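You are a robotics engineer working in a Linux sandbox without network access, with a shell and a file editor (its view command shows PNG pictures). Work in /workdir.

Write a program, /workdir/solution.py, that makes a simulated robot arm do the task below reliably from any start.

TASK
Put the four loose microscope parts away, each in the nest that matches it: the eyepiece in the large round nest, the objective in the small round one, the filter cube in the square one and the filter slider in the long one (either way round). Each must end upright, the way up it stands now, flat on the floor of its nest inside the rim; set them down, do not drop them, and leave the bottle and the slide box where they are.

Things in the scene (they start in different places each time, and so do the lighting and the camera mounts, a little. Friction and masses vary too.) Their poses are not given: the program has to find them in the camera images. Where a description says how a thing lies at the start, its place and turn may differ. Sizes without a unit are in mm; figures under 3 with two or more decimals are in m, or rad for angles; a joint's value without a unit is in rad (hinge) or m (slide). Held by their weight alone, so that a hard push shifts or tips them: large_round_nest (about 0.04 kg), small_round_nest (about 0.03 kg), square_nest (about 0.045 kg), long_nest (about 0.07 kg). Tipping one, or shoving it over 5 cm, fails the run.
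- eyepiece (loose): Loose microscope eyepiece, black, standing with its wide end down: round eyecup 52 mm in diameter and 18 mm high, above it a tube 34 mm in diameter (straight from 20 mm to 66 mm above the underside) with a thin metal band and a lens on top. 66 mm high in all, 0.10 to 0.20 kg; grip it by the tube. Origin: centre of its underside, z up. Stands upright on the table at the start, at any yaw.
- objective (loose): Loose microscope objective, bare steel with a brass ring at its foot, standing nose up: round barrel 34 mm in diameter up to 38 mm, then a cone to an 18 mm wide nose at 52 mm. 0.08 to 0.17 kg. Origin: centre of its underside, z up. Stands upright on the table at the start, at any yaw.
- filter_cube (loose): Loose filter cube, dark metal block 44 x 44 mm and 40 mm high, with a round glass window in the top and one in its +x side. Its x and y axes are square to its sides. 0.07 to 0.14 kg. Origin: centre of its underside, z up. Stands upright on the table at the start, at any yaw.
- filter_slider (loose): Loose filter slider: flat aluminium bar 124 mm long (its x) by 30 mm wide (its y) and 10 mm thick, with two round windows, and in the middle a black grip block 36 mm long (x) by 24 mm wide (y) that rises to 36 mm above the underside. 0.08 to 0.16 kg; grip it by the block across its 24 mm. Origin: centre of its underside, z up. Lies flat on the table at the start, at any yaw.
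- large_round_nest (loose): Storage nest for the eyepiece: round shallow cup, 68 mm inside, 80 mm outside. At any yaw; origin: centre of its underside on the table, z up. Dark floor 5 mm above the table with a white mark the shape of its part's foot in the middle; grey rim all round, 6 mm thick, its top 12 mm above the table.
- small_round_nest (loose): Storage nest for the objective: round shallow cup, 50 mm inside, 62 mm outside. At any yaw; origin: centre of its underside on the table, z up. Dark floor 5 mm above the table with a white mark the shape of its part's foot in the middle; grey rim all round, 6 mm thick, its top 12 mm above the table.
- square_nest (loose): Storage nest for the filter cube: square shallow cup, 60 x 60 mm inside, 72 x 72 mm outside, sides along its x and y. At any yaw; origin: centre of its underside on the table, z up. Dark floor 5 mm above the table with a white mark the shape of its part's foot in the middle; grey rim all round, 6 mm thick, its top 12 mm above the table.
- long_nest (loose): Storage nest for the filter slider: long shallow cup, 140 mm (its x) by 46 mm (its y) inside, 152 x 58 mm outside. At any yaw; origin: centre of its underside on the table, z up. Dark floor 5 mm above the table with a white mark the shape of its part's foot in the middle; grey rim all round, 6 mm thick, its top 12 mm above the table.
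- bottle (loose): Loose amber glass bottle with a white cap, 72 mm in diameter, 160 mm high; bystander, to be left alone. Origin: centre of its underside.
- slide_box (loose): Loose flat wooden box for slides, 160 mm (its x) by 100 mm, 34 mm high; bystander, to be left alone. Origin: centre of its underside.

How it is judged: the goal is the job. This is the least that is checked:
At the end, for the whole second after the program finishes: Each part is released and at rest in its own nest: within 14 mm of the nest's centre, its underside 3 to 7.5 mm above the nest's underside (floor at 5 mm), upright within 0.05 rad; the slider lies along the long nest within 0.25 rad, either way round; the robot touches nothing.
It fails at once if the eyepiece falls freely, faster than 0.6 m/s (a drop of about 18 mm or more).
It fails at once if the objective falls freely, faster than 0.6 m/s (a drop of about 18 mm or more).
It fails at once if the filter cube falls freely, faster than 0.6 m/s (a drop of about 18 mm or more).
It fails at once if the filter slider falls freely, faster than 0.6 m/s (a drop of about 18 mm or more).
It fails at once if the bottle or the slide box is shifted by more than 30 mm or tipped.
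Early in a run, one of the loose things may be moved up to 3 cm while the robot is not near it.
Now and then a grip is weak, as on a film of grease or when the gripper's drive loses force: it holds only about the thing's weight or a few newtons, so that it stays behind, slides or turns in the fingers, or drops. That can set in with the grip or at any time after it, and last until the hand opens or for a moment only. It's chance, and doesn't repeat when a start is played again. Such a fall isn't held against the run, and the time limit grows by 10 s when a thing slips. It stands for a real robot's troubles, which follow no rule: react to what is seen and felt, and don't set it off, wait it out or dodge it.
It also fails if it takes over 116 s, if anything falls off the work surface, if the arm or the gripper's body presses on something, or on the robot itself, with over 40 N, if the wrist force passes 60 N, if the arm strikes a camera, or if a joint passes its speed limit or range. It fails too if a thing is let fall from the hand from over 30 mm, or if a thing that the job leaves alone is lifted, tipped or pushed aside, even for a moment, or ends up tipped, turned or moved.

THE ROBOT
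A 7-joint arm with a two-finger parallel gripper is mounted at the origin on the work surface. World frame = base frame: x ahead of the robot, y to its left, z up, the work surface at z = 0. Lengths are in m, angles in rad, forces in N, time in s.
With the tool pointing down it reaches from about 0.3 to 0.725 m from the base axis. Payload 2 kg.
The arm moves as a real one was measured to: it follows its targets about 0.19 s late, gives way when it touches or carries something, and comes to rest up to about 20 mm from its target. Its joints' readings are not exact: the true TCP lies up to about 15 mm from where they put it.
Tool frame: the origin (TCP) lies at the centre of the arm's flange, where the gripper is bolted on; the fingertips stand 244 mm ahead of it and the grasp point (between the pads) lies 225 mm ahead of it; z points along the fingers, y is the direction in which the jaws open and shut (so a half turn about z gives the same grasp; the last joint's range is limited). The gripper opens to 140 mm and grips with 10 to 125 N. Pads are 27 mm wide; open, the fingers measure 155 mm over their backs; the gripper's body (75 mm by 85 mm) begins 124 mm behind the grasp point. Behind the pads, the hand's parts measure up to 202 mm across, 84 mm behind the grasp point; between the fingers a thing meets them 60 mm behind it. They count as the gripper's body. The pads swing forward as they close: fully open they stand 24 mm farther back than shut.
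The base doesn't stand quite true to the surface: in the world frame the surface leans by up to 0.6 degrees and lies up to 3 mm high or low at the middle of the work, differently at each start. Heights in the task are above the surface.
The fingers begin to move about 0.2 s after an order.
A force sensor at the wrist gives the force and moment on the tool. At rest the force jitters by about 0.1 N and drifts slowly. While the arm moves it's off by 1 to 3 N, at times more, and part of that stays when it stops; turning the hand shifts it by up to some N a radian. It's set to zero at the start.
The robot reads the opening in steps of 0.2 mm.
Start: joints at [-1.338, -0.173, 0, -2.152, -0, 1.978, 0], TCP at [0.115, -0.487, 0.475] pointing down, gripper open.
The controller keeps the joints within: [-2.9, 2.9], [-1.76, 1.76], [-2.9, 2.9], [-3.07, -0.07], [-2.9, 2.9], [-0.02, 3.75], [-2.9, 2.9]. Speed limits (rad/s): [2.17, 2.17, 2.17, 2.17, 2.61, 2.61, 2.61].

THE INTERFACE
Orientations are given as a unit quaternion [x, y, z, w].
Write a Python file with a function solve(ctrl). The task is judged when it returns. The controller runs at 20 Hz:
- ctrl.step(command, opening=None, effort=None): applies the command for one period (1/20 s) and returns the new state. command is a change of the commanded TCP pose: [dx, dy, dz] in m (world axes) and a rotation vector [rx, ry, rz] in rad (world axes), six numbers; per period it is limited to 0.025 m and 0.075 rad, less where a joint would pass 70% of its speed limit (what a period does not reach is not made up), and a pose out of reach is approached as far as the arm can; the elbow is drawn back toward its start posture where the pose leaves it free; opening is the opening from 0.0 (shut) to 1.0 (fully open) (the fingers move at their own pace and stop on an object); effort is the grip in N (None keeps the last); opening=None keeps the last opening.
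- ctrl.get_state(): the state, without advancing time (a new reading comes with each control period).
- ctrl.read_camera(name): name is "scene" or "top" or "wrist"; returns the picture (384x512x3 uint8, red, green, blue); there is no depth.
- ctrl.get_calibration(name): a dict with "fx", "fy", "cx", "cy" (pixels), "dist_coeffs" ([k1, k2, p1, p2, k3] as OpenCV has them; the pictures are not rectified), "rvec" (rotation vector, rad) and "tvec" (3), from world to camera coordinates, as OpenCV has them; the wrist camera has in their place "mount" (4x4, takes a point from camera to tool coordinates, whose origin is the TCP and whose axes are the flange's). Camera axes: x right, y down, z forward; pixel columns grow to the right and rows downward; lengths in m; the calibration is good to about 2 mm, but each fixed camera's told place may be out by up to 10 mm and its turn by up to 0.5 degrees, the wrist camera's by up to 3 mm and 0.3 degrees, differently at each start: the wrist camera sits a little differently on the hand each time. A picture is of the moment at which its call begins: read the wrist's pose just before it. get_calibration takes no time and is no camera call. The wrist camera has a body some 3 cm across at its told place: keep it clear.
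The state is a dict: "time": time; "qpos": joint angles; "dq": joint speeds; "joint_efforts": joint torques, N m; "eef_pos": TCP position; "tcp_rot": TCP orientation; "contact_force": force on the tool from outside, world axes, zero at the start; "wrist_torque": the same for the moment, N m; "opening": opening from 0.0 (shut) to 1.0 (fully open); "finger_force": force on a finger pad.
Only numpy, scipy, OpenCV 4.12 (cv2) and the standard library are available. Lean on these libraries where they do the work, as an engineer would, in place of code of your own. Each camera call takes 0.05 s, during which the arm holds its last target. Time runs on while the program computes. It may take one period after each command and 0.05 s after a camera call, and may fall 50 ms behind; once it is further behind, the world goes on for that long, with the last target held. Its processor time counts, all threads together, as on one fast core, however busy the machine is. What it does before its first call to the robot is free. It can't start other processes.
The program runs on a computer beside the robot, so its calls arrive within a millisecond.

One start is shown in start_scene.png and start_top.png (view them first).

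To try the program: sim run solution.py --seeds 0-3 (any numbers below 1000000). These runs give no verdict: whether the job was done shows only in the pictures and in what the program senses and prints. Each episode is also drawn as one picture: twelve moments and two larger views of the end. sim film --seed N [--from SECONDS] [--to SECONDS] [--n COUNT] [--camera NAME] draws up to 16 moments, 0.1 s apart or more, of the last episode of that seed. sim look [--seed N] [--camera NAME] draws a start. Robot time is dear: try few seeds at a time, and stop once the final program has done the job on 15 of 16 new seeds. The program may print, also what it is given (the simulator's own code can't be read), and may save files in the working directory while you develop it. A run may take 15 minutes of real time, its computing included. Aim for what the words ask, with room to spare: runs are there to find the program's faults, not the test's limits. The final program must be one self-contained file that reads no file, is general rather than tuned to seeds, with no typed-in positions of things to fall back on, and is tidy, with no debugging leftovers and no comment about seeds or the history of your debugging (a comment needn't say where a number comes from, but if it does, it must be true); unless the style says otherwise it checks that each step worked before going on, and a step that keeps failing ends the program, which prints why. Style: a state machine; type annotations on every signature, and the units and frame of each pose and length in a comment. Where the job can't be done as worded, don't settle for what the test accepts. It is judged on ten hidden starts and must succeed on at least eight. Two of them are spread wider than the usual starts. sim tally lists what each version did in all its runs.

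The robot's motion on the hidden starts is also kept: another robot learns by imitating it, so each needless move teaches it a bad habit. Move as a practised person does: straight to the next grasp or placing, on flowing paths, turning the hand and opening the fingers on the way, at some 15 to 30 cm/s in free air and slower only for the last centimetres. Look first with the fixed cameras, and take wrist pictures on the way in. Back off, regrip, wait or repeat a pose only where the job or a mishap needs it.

View /workdir/start_scene.png

View /workdir/start_top.png

```bash
cd /workdir; ls -la; sim --help; sim run --help; sim look --help; sim film --help; nproc; python3 -c "import cv2,scipy,numpy,sys;print(cv2.__version__,scipy.__version__,numpy.__version__,sys.version)"
```

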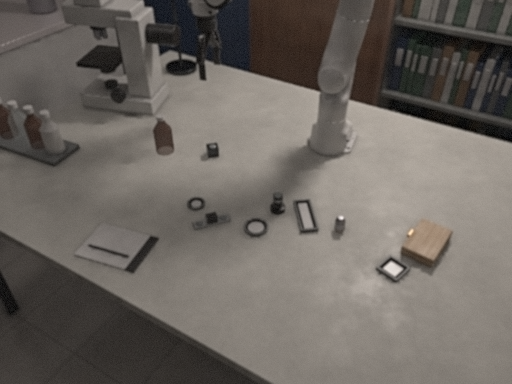

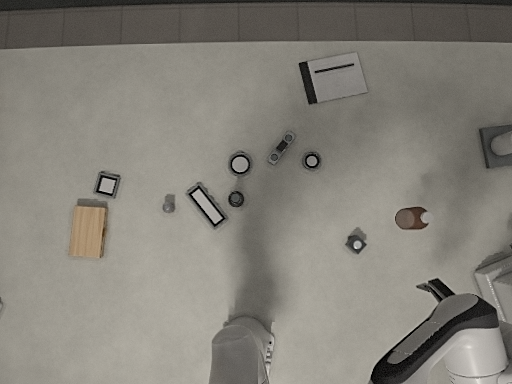

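```text
total 500
drwxr-xr-x  3 agent agent   4096 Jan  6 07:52 .
drwxr-xr-x 23 root  root    4096 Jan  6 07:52 ..
drwxr-xr-x  2 agent agent   4096 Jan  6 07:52 pics
-rw-r--r--  1 agent agent 253806 Jan  1  1970 start_scene.png
-rw-r--r--  1 agent agent 242231 Jan  1  1970 start_top.png
usage: sim [-h] {run,look,film,tally} ...

positional arguments:
  {run,look,film,tally}

options:
  -h, --help            show this help message and exit
usage: sim run [-h] [--seeds SEEDS] [--film] program

positional arguments:
  program

options:
  -h, --help     show this help message and exit
  --seeds SEEDS
  --film
usage: sim look [-h] [--seed SEED] [--camera CAMERA]

options:
  -h, --help       show this help message and exit
  --seed SEED
  --camera CAMERA
usage: sim film [-h] [--seed SEED] [--from START] [--to STOP] [--n N]
                [--camera CAMERA]

options:
  -h, --help       show this help message and exit
  --seed SEED
  --from START
  --to STOP
  --n N
  --camera CAMERA
4
4.12.0 1.16.1 2.3.5 3.13.15 (main, Aug  5 2026, 12:25:43) [GCC 15.3.0]
```

```bash
cd /workdir; mkdir -p dev; cat > dev/dump.py <<'E'
import numpy as np, cv2, pickle, time, os
def solve(ctrl):
    d={'state':ctrl.get_state()}
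    for n in ['top','scene','wrist']:
        d[n]=ctrl.read_camera(n); d['c_'+n]=ctrl.get_calibration(n)
        print(n,d['c_'+n])
    print(d['state'])
    i=0
    while os.path.exists(f'/workdir/dev/start{i}.pkl'): i+=1
    pickle.dump(d,open(f'/workdir/dev/start{i}.pkl','wb'))
E
sim run dev/dump.py --seeds 0; ls -la dev pics; sim look --seed 1 --camera top;  sim look --seed 1 --camera wrist; sim tally
```

```text
seed 0: ran (1.45 s)
  peaks (forces smoothed over 0.04 s; joint_speed as a share of its limit): {'wrist_N': 0.06, 'joint_speed': 0.0}
  printed:
    top {'fx': 362.68238040375394, 'fy': 362.68238040375394, 'cx': 252.763291992871, 'cy': 188.49744401620123, 'dist_coeffs': array([-0.05552925,  0.        ,  0.        ,  0.        ,  0.        ]), 'rvec': array([ 2.14138231, -2.16383349,  0.13662986]), 'tvec': array([-0.02385174,  0.49569204,  1.11663725])}
    scene {'fx': 483.42234646200006, 'fy': 483.42234646200006, 'cx': 258.63745767747855, 'cy': 196.757156209356, 'dist_coeffs': array([0.04298544, 0.        , 0.        , 0.        , 0.        ]), 'rvec': array([ 1.25259562,  2.21738547, -0.97006203]), 'tvec': array([ 0.2480513 , -0.24188163,  1.96136648])}
    wrist {'fx': 385.7298403637843, 'fy': 385.7298403637843, 'cx': 251.8487010563468, 'cy': 192.57878543646288, 'dist_coeffs': array([-0.04776254,  0.        ,  0.        ,  0.        ,  0.        ]), 'mount': array([[-1.32114498e-03,  9.68695965e-01,  2.48246614e-01,
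            -8.19869151e-02],
           [-9.99999071e-01, -1.19661977e-03, -6.52508428e-04,
            -1.99585416e-03],
           [-3.35025474e-04, -2.48247246e-01,  9.68696646e-01,
             1.96581803e-02],
           [ 0.00000000e+00,  0.00000000e+00,  0.00000000e+00,
             1.00000000e+00]])}
    {'time': 0.0, 'qpos': array([-1.33800759e+00, -1.70604253e-01,  1.47286610e-05, -2.15260067e+00,
           -9.72327823e-08,  1.97839858e+00,  1.45195981e-05]), 'dq': array([-0.00369994, -0.00190756, -0.00286222, -0.00030346,  0.00167208,
            0.00546016,  0.00044527]), 'joint_efforts': array([ -0.05061633, -26.09062294,  -0.21578776,  24.22518621,
             0.64848525,   2.64394575,  -0.02721977]), 'eef_pos': array([ 0.11540725, -0.48673894,  0.47327162]), 'tcp_rot': array([ 0.78443865, -0.62020382, -0.00141196, -0.00111466]), 'contact_force': array([0., 0., 0.]), 'wrist_torque': array([-0.00152784, -0.00098826, -0.00229811]), 'finger_force': 0.0, 'opening': 0.9999428571428571}
1 run
dev:
total 1744
drwxr-xr-x 2 agent agent    4096 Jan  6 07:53 .
drwxr-xr-x 4 agent agent    4096 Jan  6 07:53 ..
-rw-r--r-- 1 agent agent     375 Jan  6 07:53 dump.py
-rw-r--r-- 1 agent agent 1771242 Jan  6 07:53 start0.pkl

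pics:
total 8
drwxr-xr-x 2 agent agent 4096 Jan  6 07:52 .
drwxr-xr-x 4 agent agent 4096 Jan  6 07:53 ..
picture: /workdir/pics/look_1.png
picture: /workdir/pics/look_2.png
version 1, dev/dump.py: 1 runs, on seeds 0; peak wrist force 0 N, highest fall 0 mm, largest shift of a thing to be left alone 0 mm
The program as it stands hasn't run.
```

```bash
cd /workdir; sim run dev/dump.py --seeds 1-7 | grep -E "seed|run"; python3 -c "
import pickle,cv2,numpy as np
D=[pickle.load(open(f'dev/start{i}.pkl','rb')) for i in range(8)]
for n in ['top','scene','wrist']:
    im=np.vstack([np.hstack([D[r*4+c][n] for c in range(4)]) for r in range(2)])
    cv2.imwrite(f'pics/all_{n}.png',im[...,::-1])
for d in D:
  for n in ['top','scene']:
    c=d['c_'+n];R=cv2.Rodrigues(c['rvec'])[0];print(n,(-R.T@c['tvec']).round(3),R[2].round(3),round(c['fx']),end=' ')
  print(d['c_wrist']['mount'][:3,3].round(4), d['c_wrist']['fx'])
"
```

View /workdir/pics/all_top.png

View /workdir/pics/all_scene.png

View /workdir/pics/all_wrist.png

```text
seed 1: ran (1.45 s)
seed 2: ran (1.45 s)
seed 3: ran (1.45 s)
seed 4: ran (1.45 s)
seed 5: ran (1.45 s)
seed 6: ran (1.45 s)
seed 7: ran (1.45 s)
7 run
top [ 0.346 -0.032  1.171] [ 0.13   0.003 -0.992] 363 scene [1.525 0.595 1.135] [-0.642 -0.369 -0.672] 483 [-0.082  -0.002   0.0197] 385.7298403637843
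top [ 0.334 -0.013  1.188] [ 0.131  0.003 -0.991] 363 scene [1.538 0.582 1.078] [-0.657 -0.364 -0.66 ] 483 [-0.082  -0.002   0.0197] 385.7298403637843
top [ 0.337 -0.007  1.196] [ 0.138 -0.017 -0.99 ] 363 scene [1.541 0.603 1.116] [-0.638 -0.38  -0.67 ] 483 [-0.082  -0.002   0.0197] 385.7298403637843
top [ 0.333 -0.025  1.192] [ 0.135  0.014 -0.991] 363 scene [1.547 0.622 1.111] [-0.658 -0.379 -0.65 ] 483 [-0.082  -0.002   0.0197] 385.7298403637843
top [ 0.339 -0.018  1.193] [ 0.114  0.011 -0.993] 363 scene [1.532 0.593 1.122] [-0.633 -0.38  -0.675] 483 [-0.082  -0.002   0.0197] 385.7298403637843
top [ 0.336 -0.013  1.176] [ 0.126 -0.011 -0.992] 363 scene [1.533 0.582 1.117] [-0.641 -0.38  -0.667] 483 [-0.082  -0.002   0.0197] 385.7298403637843
top [ 0.37  -0.03   1.186] [ 0.108 -0.002 -0.994] 363 scene [1.535 0.597 1.117] [-0.644 -0.372 -0.668] 483 [-0.082  -0.002   0.0197] 385.7298403637843
top [ 0.314 -0.034  1.172] [ 0.151  0.025 -0.988] 363 scene [1.513 0.579 1.099] [-0.644 -0.375 -0.667] 483 [-0.082  -0.002   0.0197] 385.7298403637843
```

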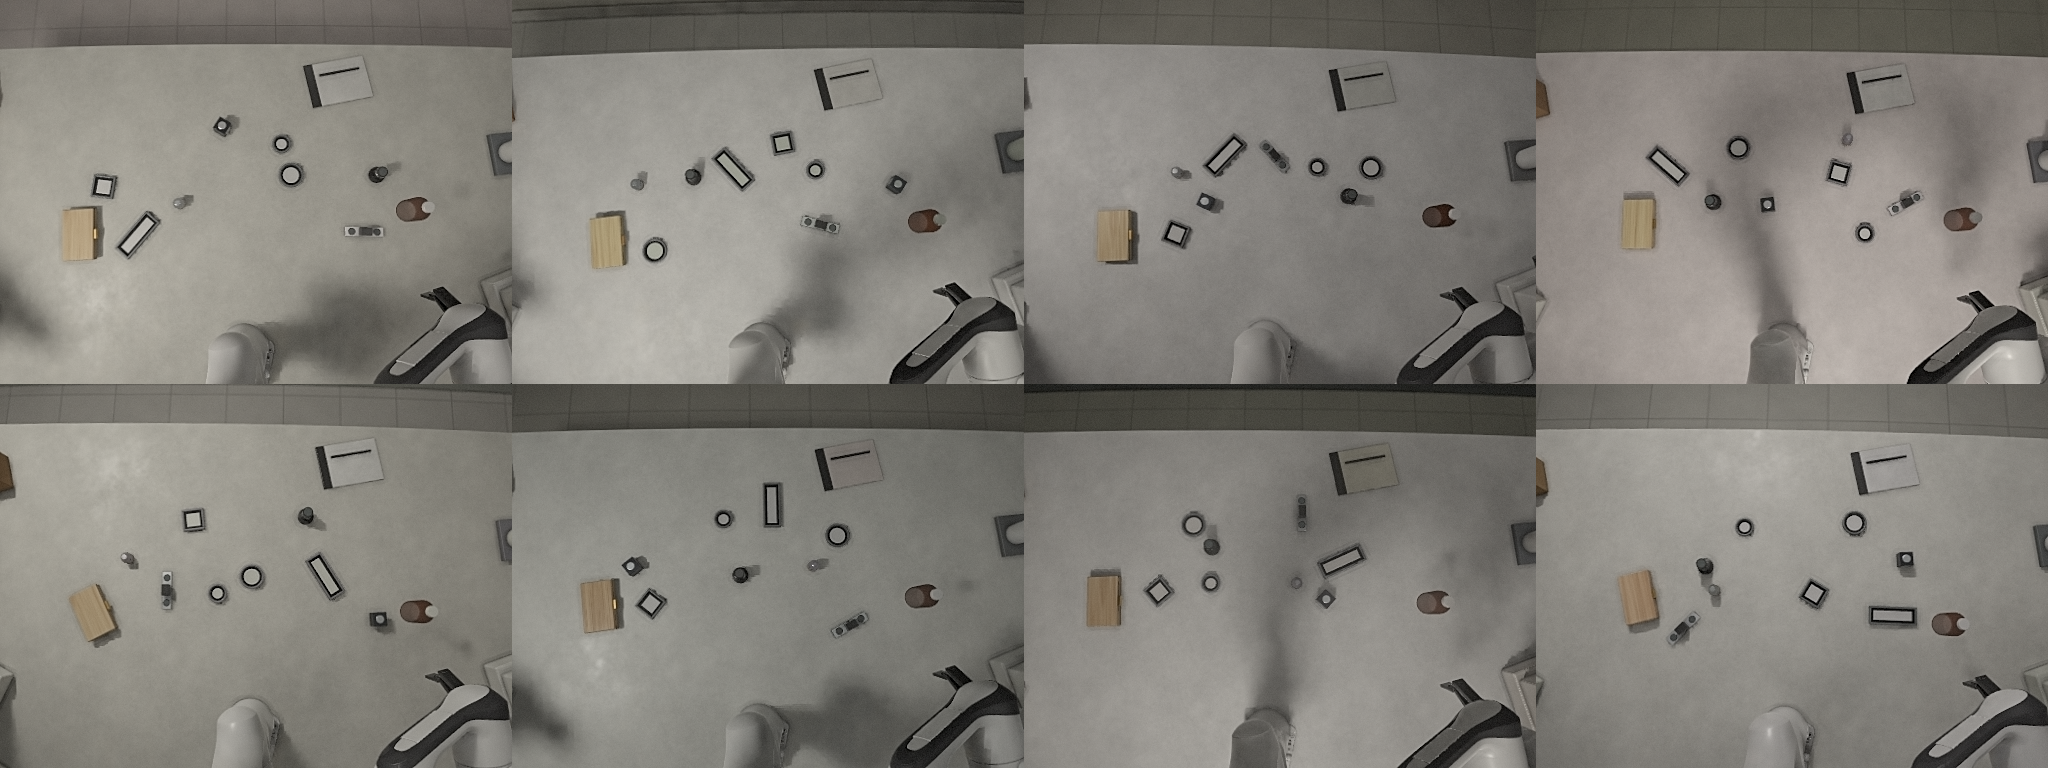

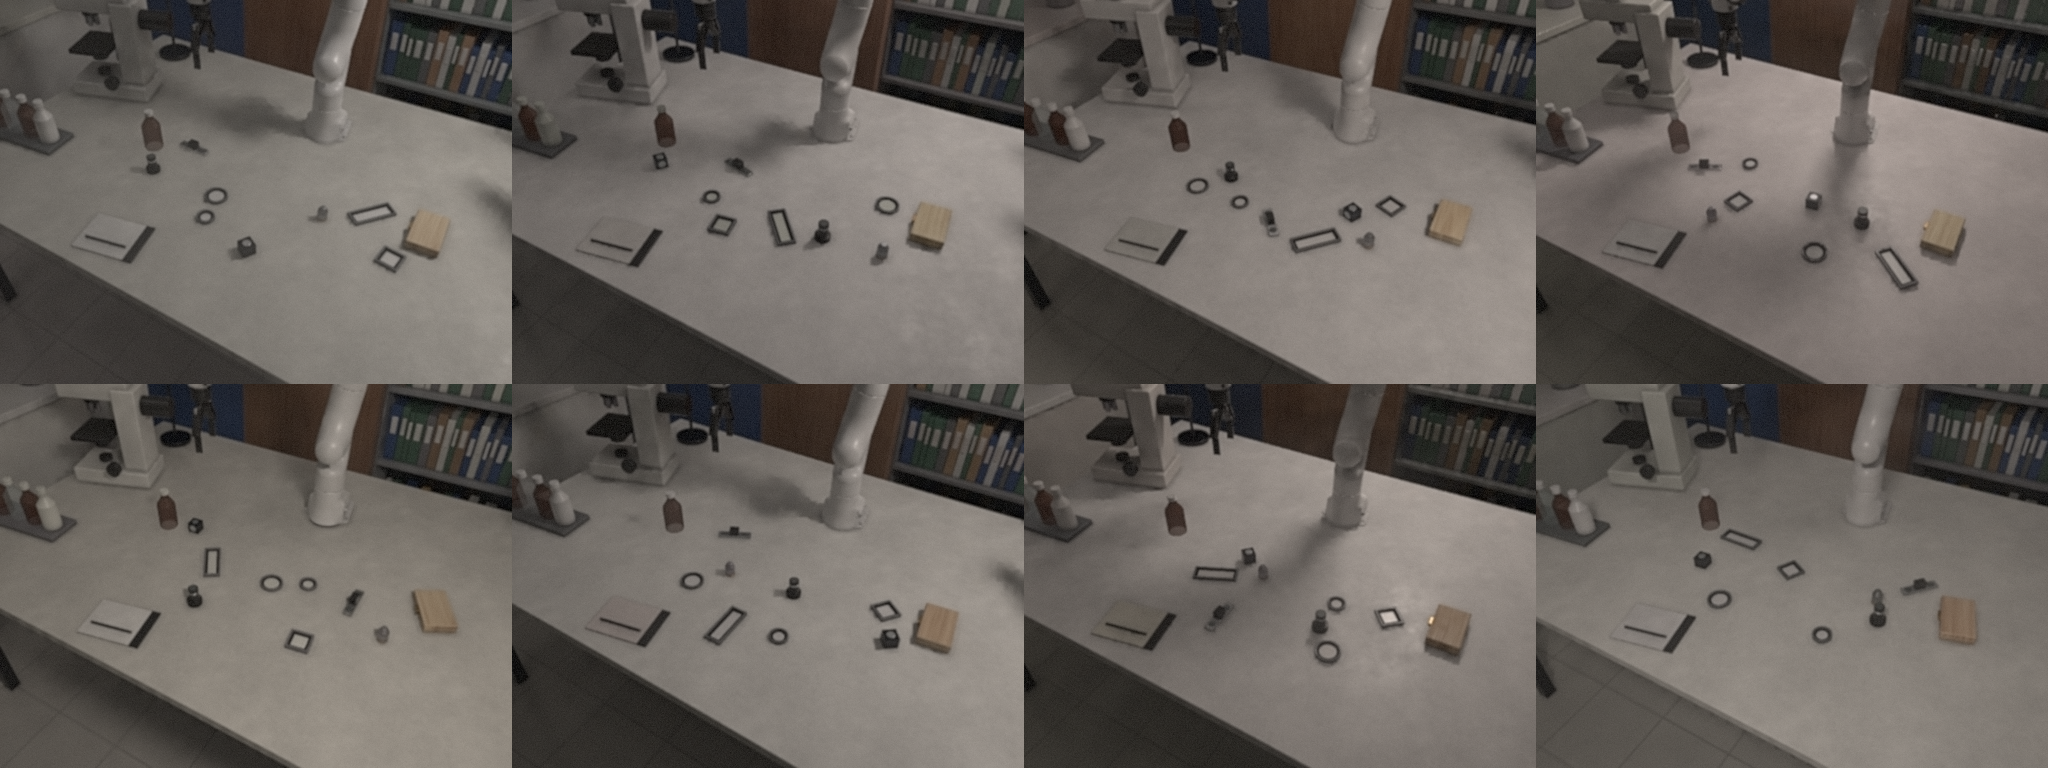

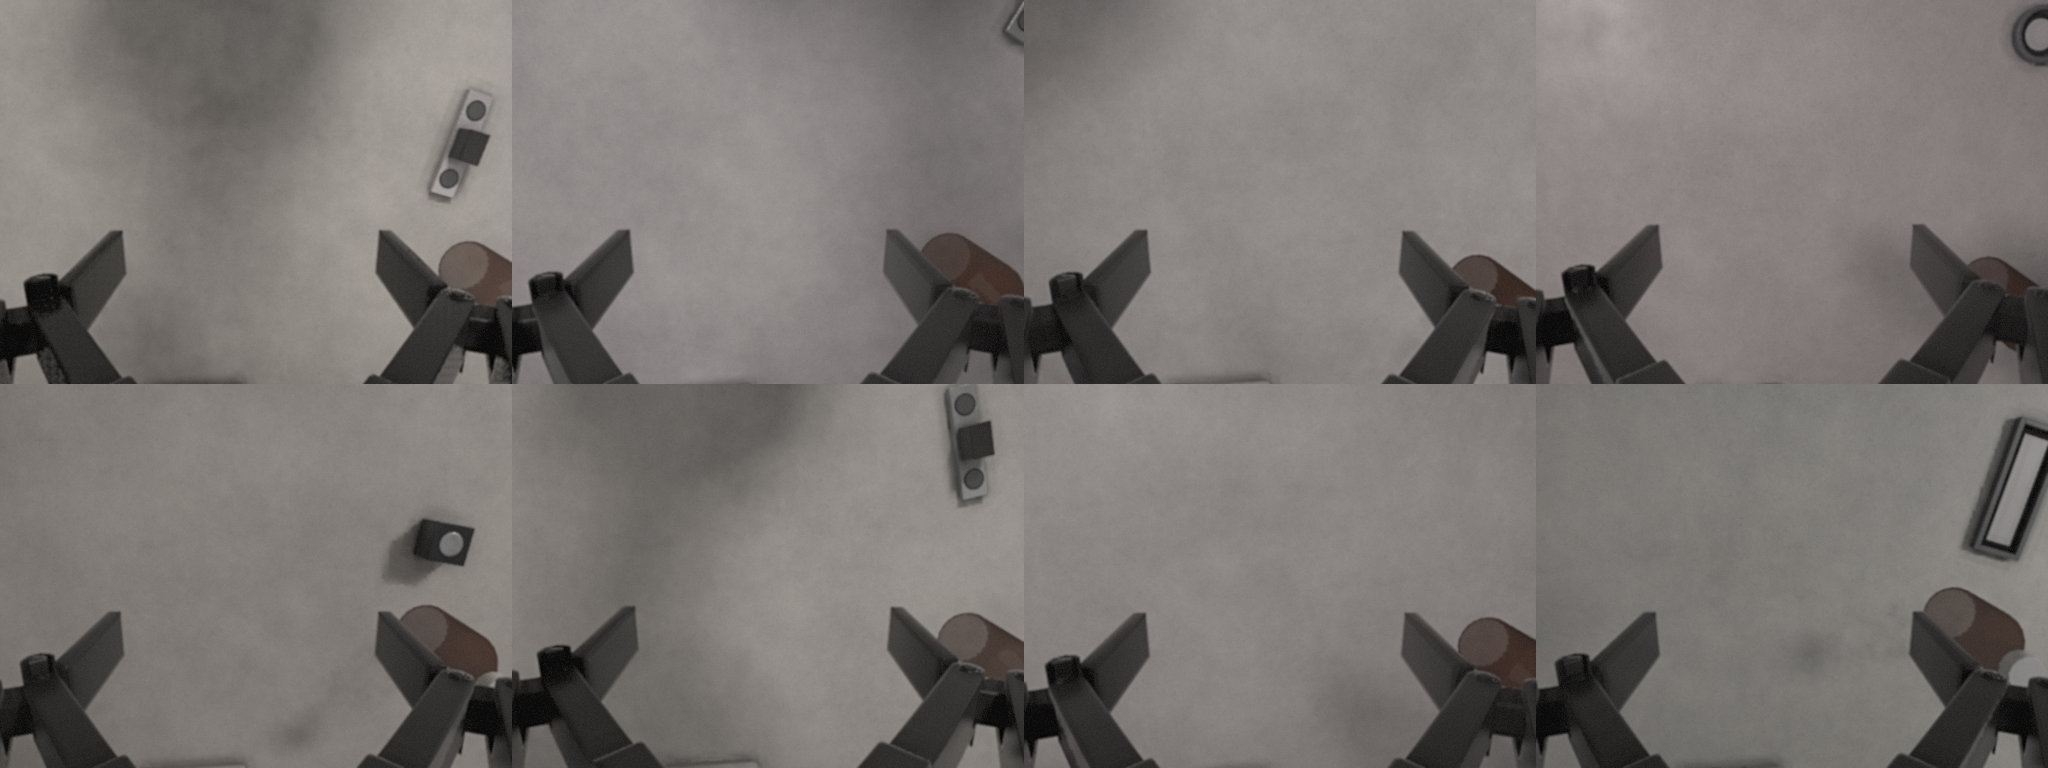

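```bash
cd /workdir; python3 -c "
import pickle,cv2,numpy as np
D=[pickle.load(open(f'dev/start{i}.pkl','rb')) for i in range(8)]
im=np.vstack([cv2.resize(D[i]['top'][90:270,50:450],None,fx=4,fy=4,interpolation=cv2.INTER_CUBIC) for i in (3,6)])
cv2.imwrite('pics/z.png',im[...,::-1])
im=np.vstack([cv2.resize(D[i]['scene'][110:290,100:500],None,fx=4,fy=4,interpolation=cv2.INTER_CUBIC) for i in (3,6)])
cv2.imwrite('pics/z2.png',im[...,::-1])
"
```

View /workdir/pics/z.png

View /workdir/pics/z2.png

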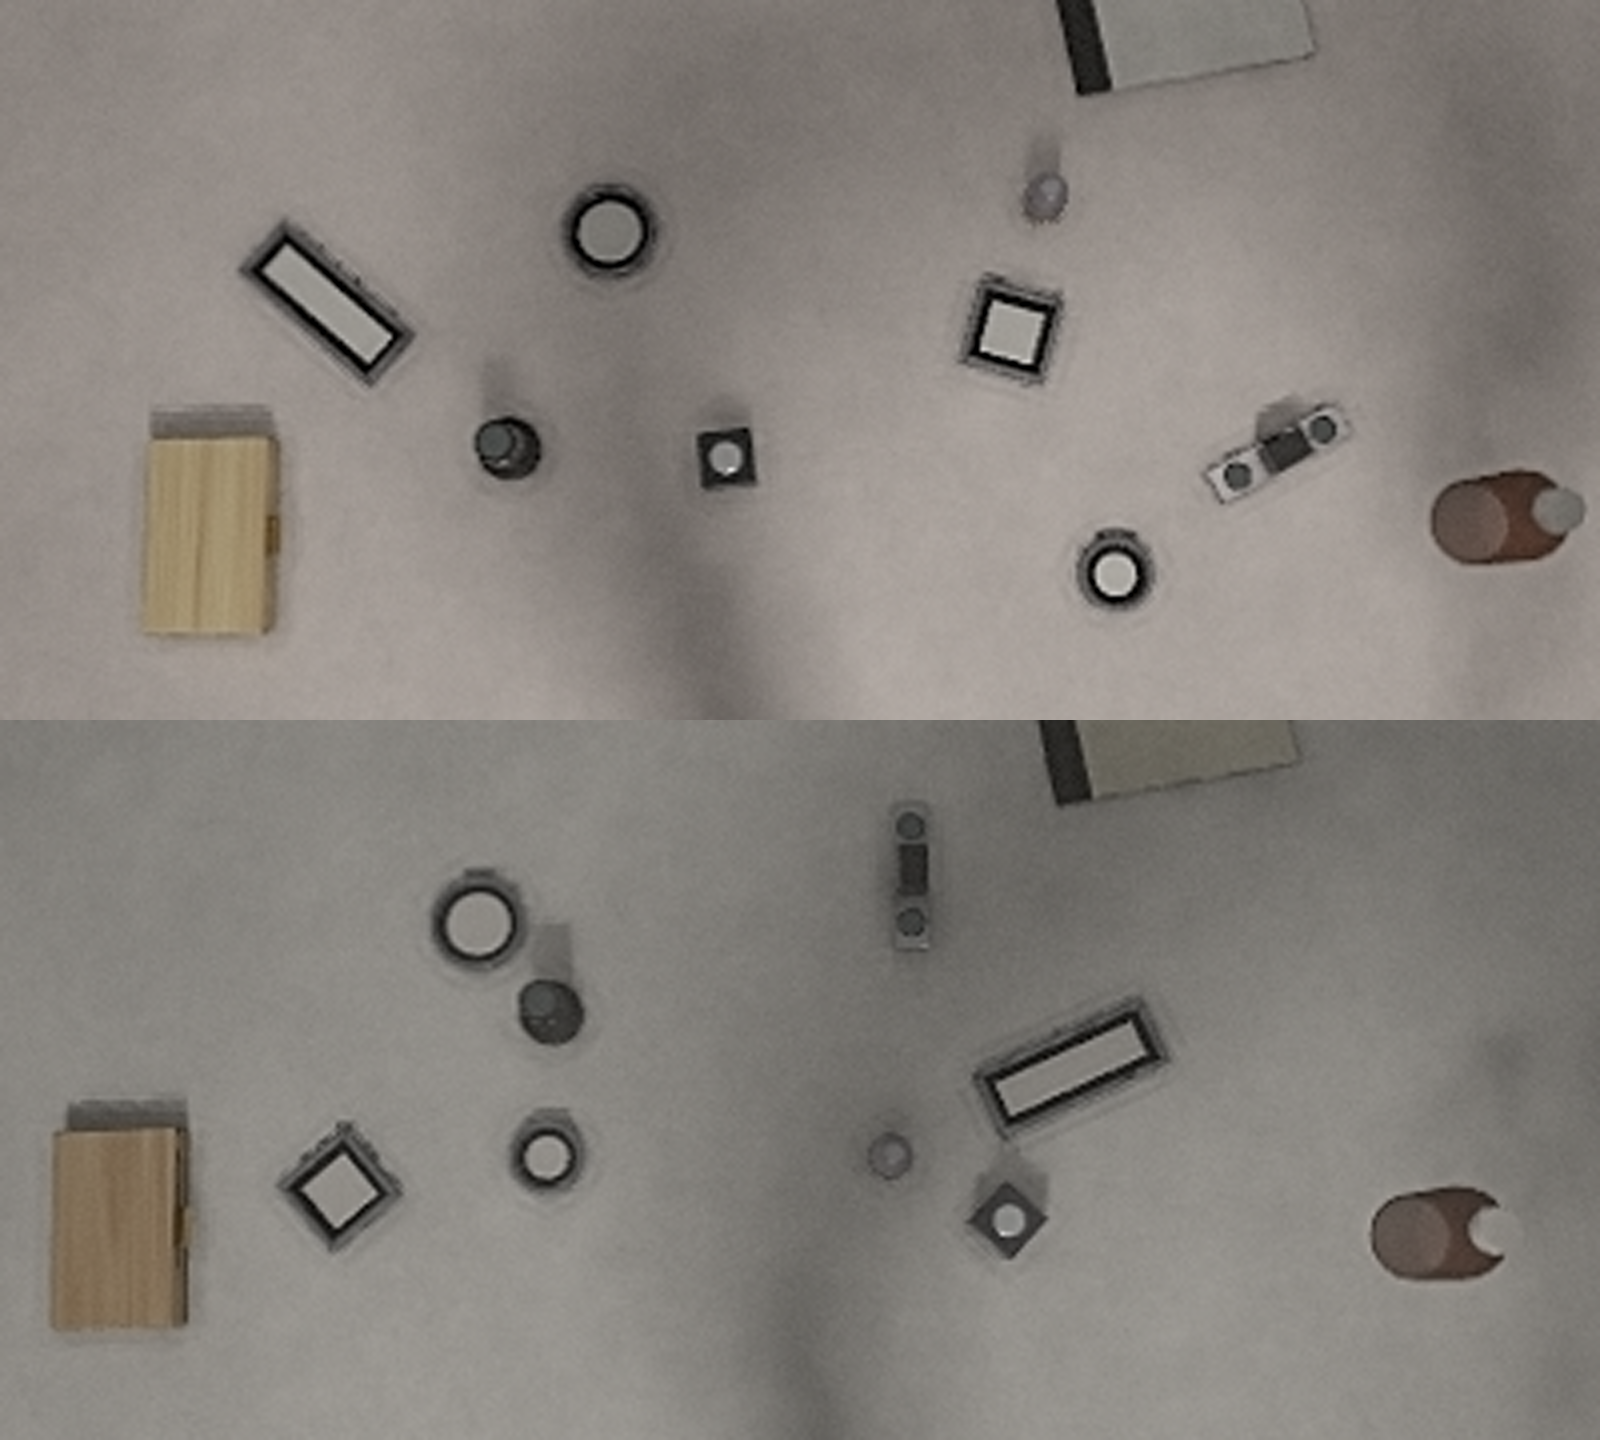

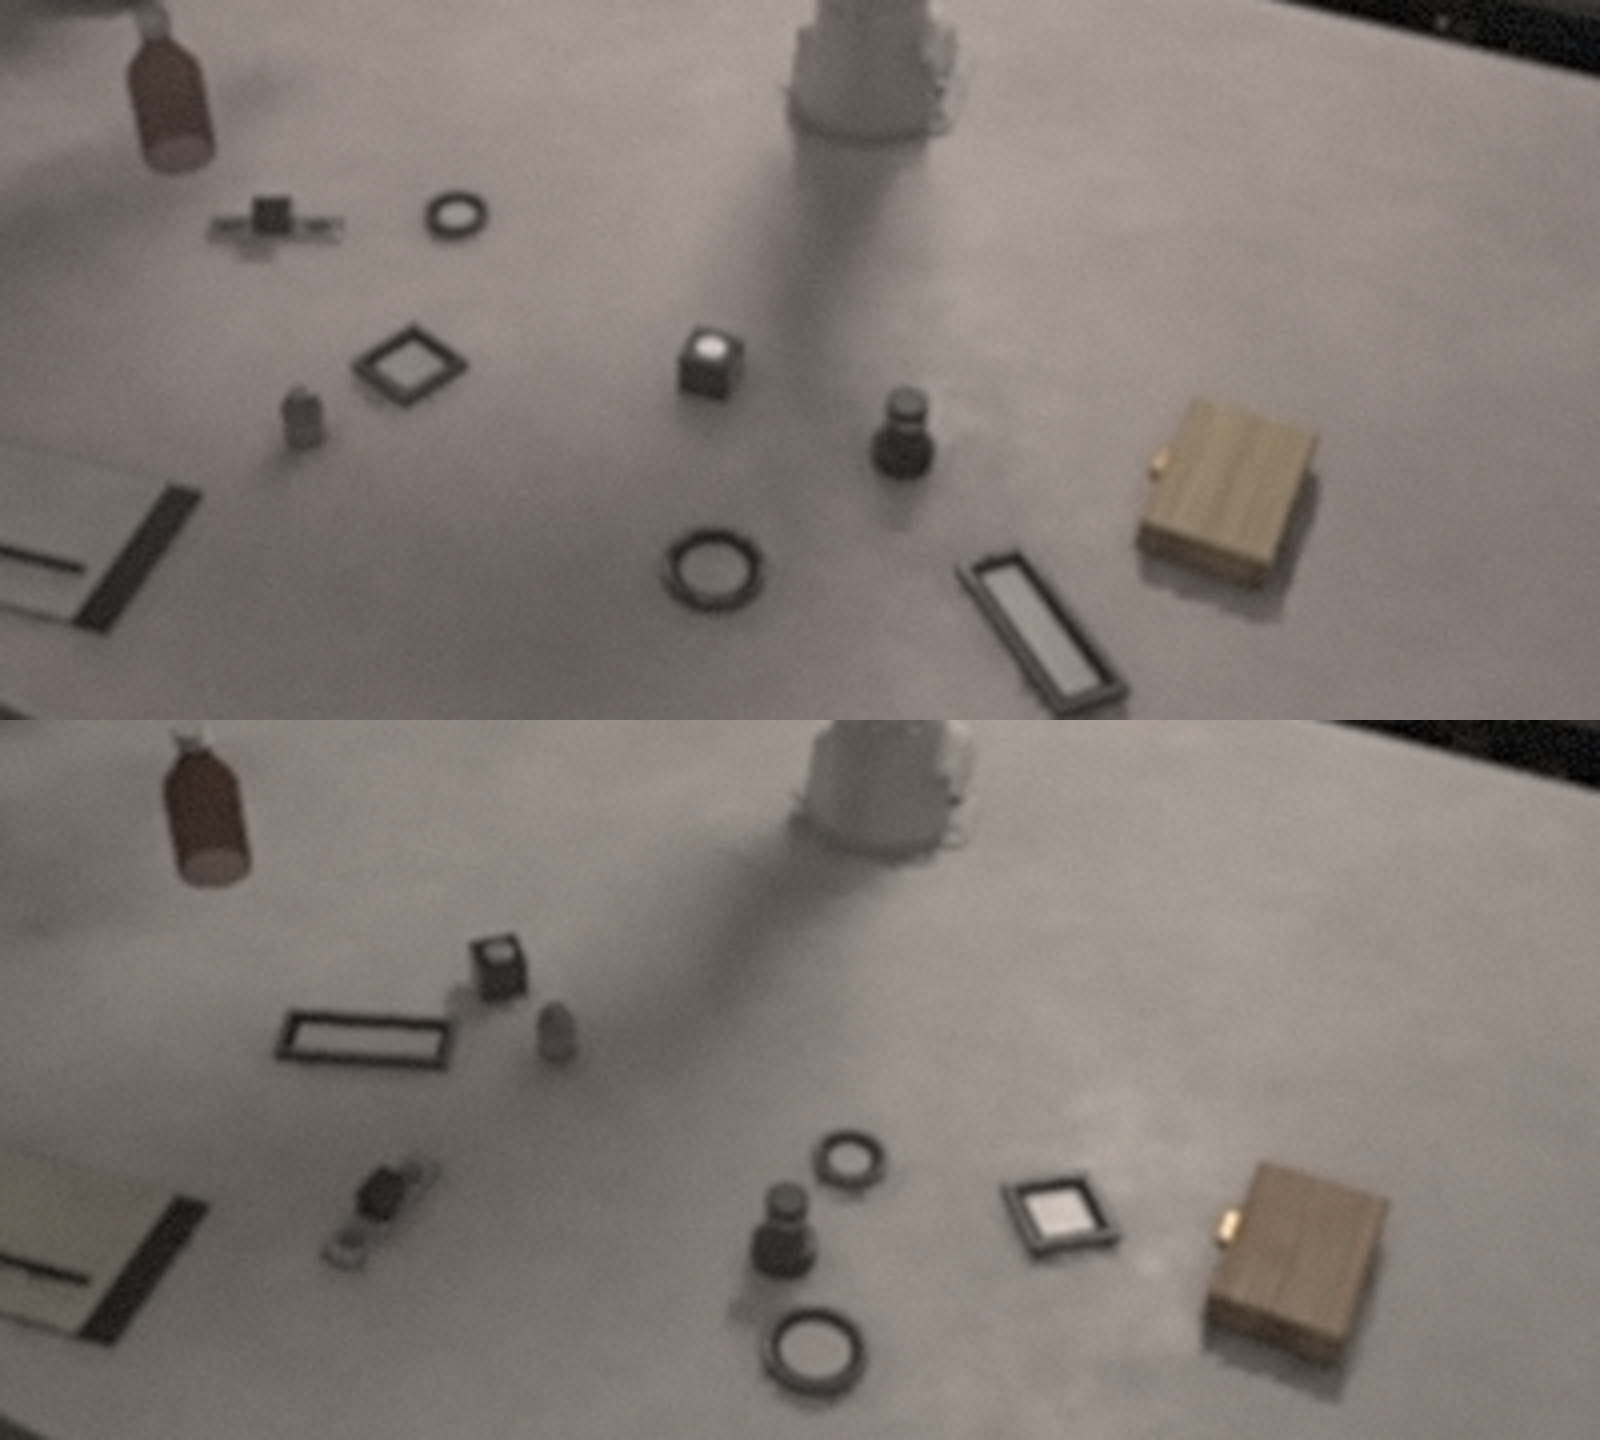

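```bash
cd /workdir; cat > dev/exp1.py <<'E'
import numpy as np, cv2, pickle
from scipy.spatial.transform import Rotation as Ro
def solve(ctrl):
    c=ctrl.get_calibration('top'); R=cv2.Rodrigues(c['rvec'])[0]; o=-R.T@c['tvec']
    K=np.array([[c['fx'],0,c['cx']],[0,c['fy'],c['cy']],[0,0,1]])
    def w(u,v,z):
        n=cv2.undistortPoints(np.array([[[u/4+50-.4,v/4+90-.4]]]),K,c['dist_coeffs'])[0,0]; d=R.T@[*n,1]; return o+d*(z-o[2])/d[2]
    T=dict(slider=w(1283,452,.02),small=w(1115,574,.005),obj=w(1045,198,.02),square=w(1012,330,.005),cube=w(727,458,.04),large=w(610,232,.005),eye=w(509,448,.018),long=w(327,302,.005))
    log=[];pics=[]
    s=ctrl.get_state(); cp=s['eef_pos'].copy(); cr=Ro.from_quat(s['tcp_rot']); yaw=-1.338
    def rot(y): return Ro.from_euler('z',y)*Ro.from_euler('x',np.pi)
    def go(p,y,dur,op=None,hold=0.,every=6):
        nonlocal cp,cr,yaw
        p0=cp.copy();y0=yaw;t0=ctrl.get_state()['time'];k=0
        while True:
            t=ctrl.get_state()['time']+.05-t0
            if t>dur+hold+1e-6: break
            u=min(t/dur,1);u=u**3*(10-15*u+6*u*u)
            q=p0+(p-p0)*u; r=rot(y0+(y-y0)*u)
            d=q-cp; d*=min(1,.025/(np.linalg.norm(d)+1e-12)); dr=(r*cr.inv()).as_rotvec(); dr*=min(1,.075/(np.linalg.norm(dr)+1e-12))
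            s=ctrl.step(np.r_[d,dr],op); cp=cp+d; cr=Ro.from_rotvec(dr)*cr
            log.append(dict(s,cp=cp.copy(),cr=cr.as_quat(),op=op)); k+=1
            if every and k%every==0: pics.append((ctrl.get_state(),ctrl.read_camera('wrist')))
        yaw=y
    go(np.array([.3,-.3,.48]),-.8,1.8,op=.6)
    for i,(n,p) in enumerate(T.items()):
        y=np.arctan2(p[1],p[0])+[0,.6,0,-.6][i%4]
        go(np.r_[p[:2],.244+.13],y,1.5,op=[.45,.55,.5,.3,.6,.0,.5,.2][i],hold=.3)
        if n in('slider','obj','cube','eye'):
            go(np.r_[p[:2],.244+(.085 if n=='eye' else .065)],y,.7,hold=1.2)
            go(np.r_[p[:2],.244+.13],y,.7,every=0)
    # small ramps: stiction
    for d in ([.006,0,0],[0,.006,0],[-.012,0,0],[0,-.012,0],[0,0,-.01],[0,0,.01]):
        go(cp+d,yaw,.4,hold=.6,every=0)
    pickle.dump(dict(log=log,pics=pics,T=T,cw=ctrl.get_calibration('wrist')),open('/workdir/dev/exp1.pkl','wb'))
E
sim run dev/exp1.py --seeds 3; python3 -c "import matplotlib; print(matplotlib.__version__)"
```

```text
seed 3: ran (33.9 s)
  peaks (forces smoothed over 0.04 s; joint_speed as a share of its limit): {'wrist_N': 2.16, 'joint_speed': 0.56}
seed 3 drawn, picture: /workdir/pics/film_9_3.png
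1 run
Traceback (most recent call last):
  File "<string>", line 1, in <module>
    import matplotlib; print(matplotlib.__version__)
    ^^^^^^^^^^^^^^^^^
ModuleNotFoundError: No module named 'matplotlib'
```

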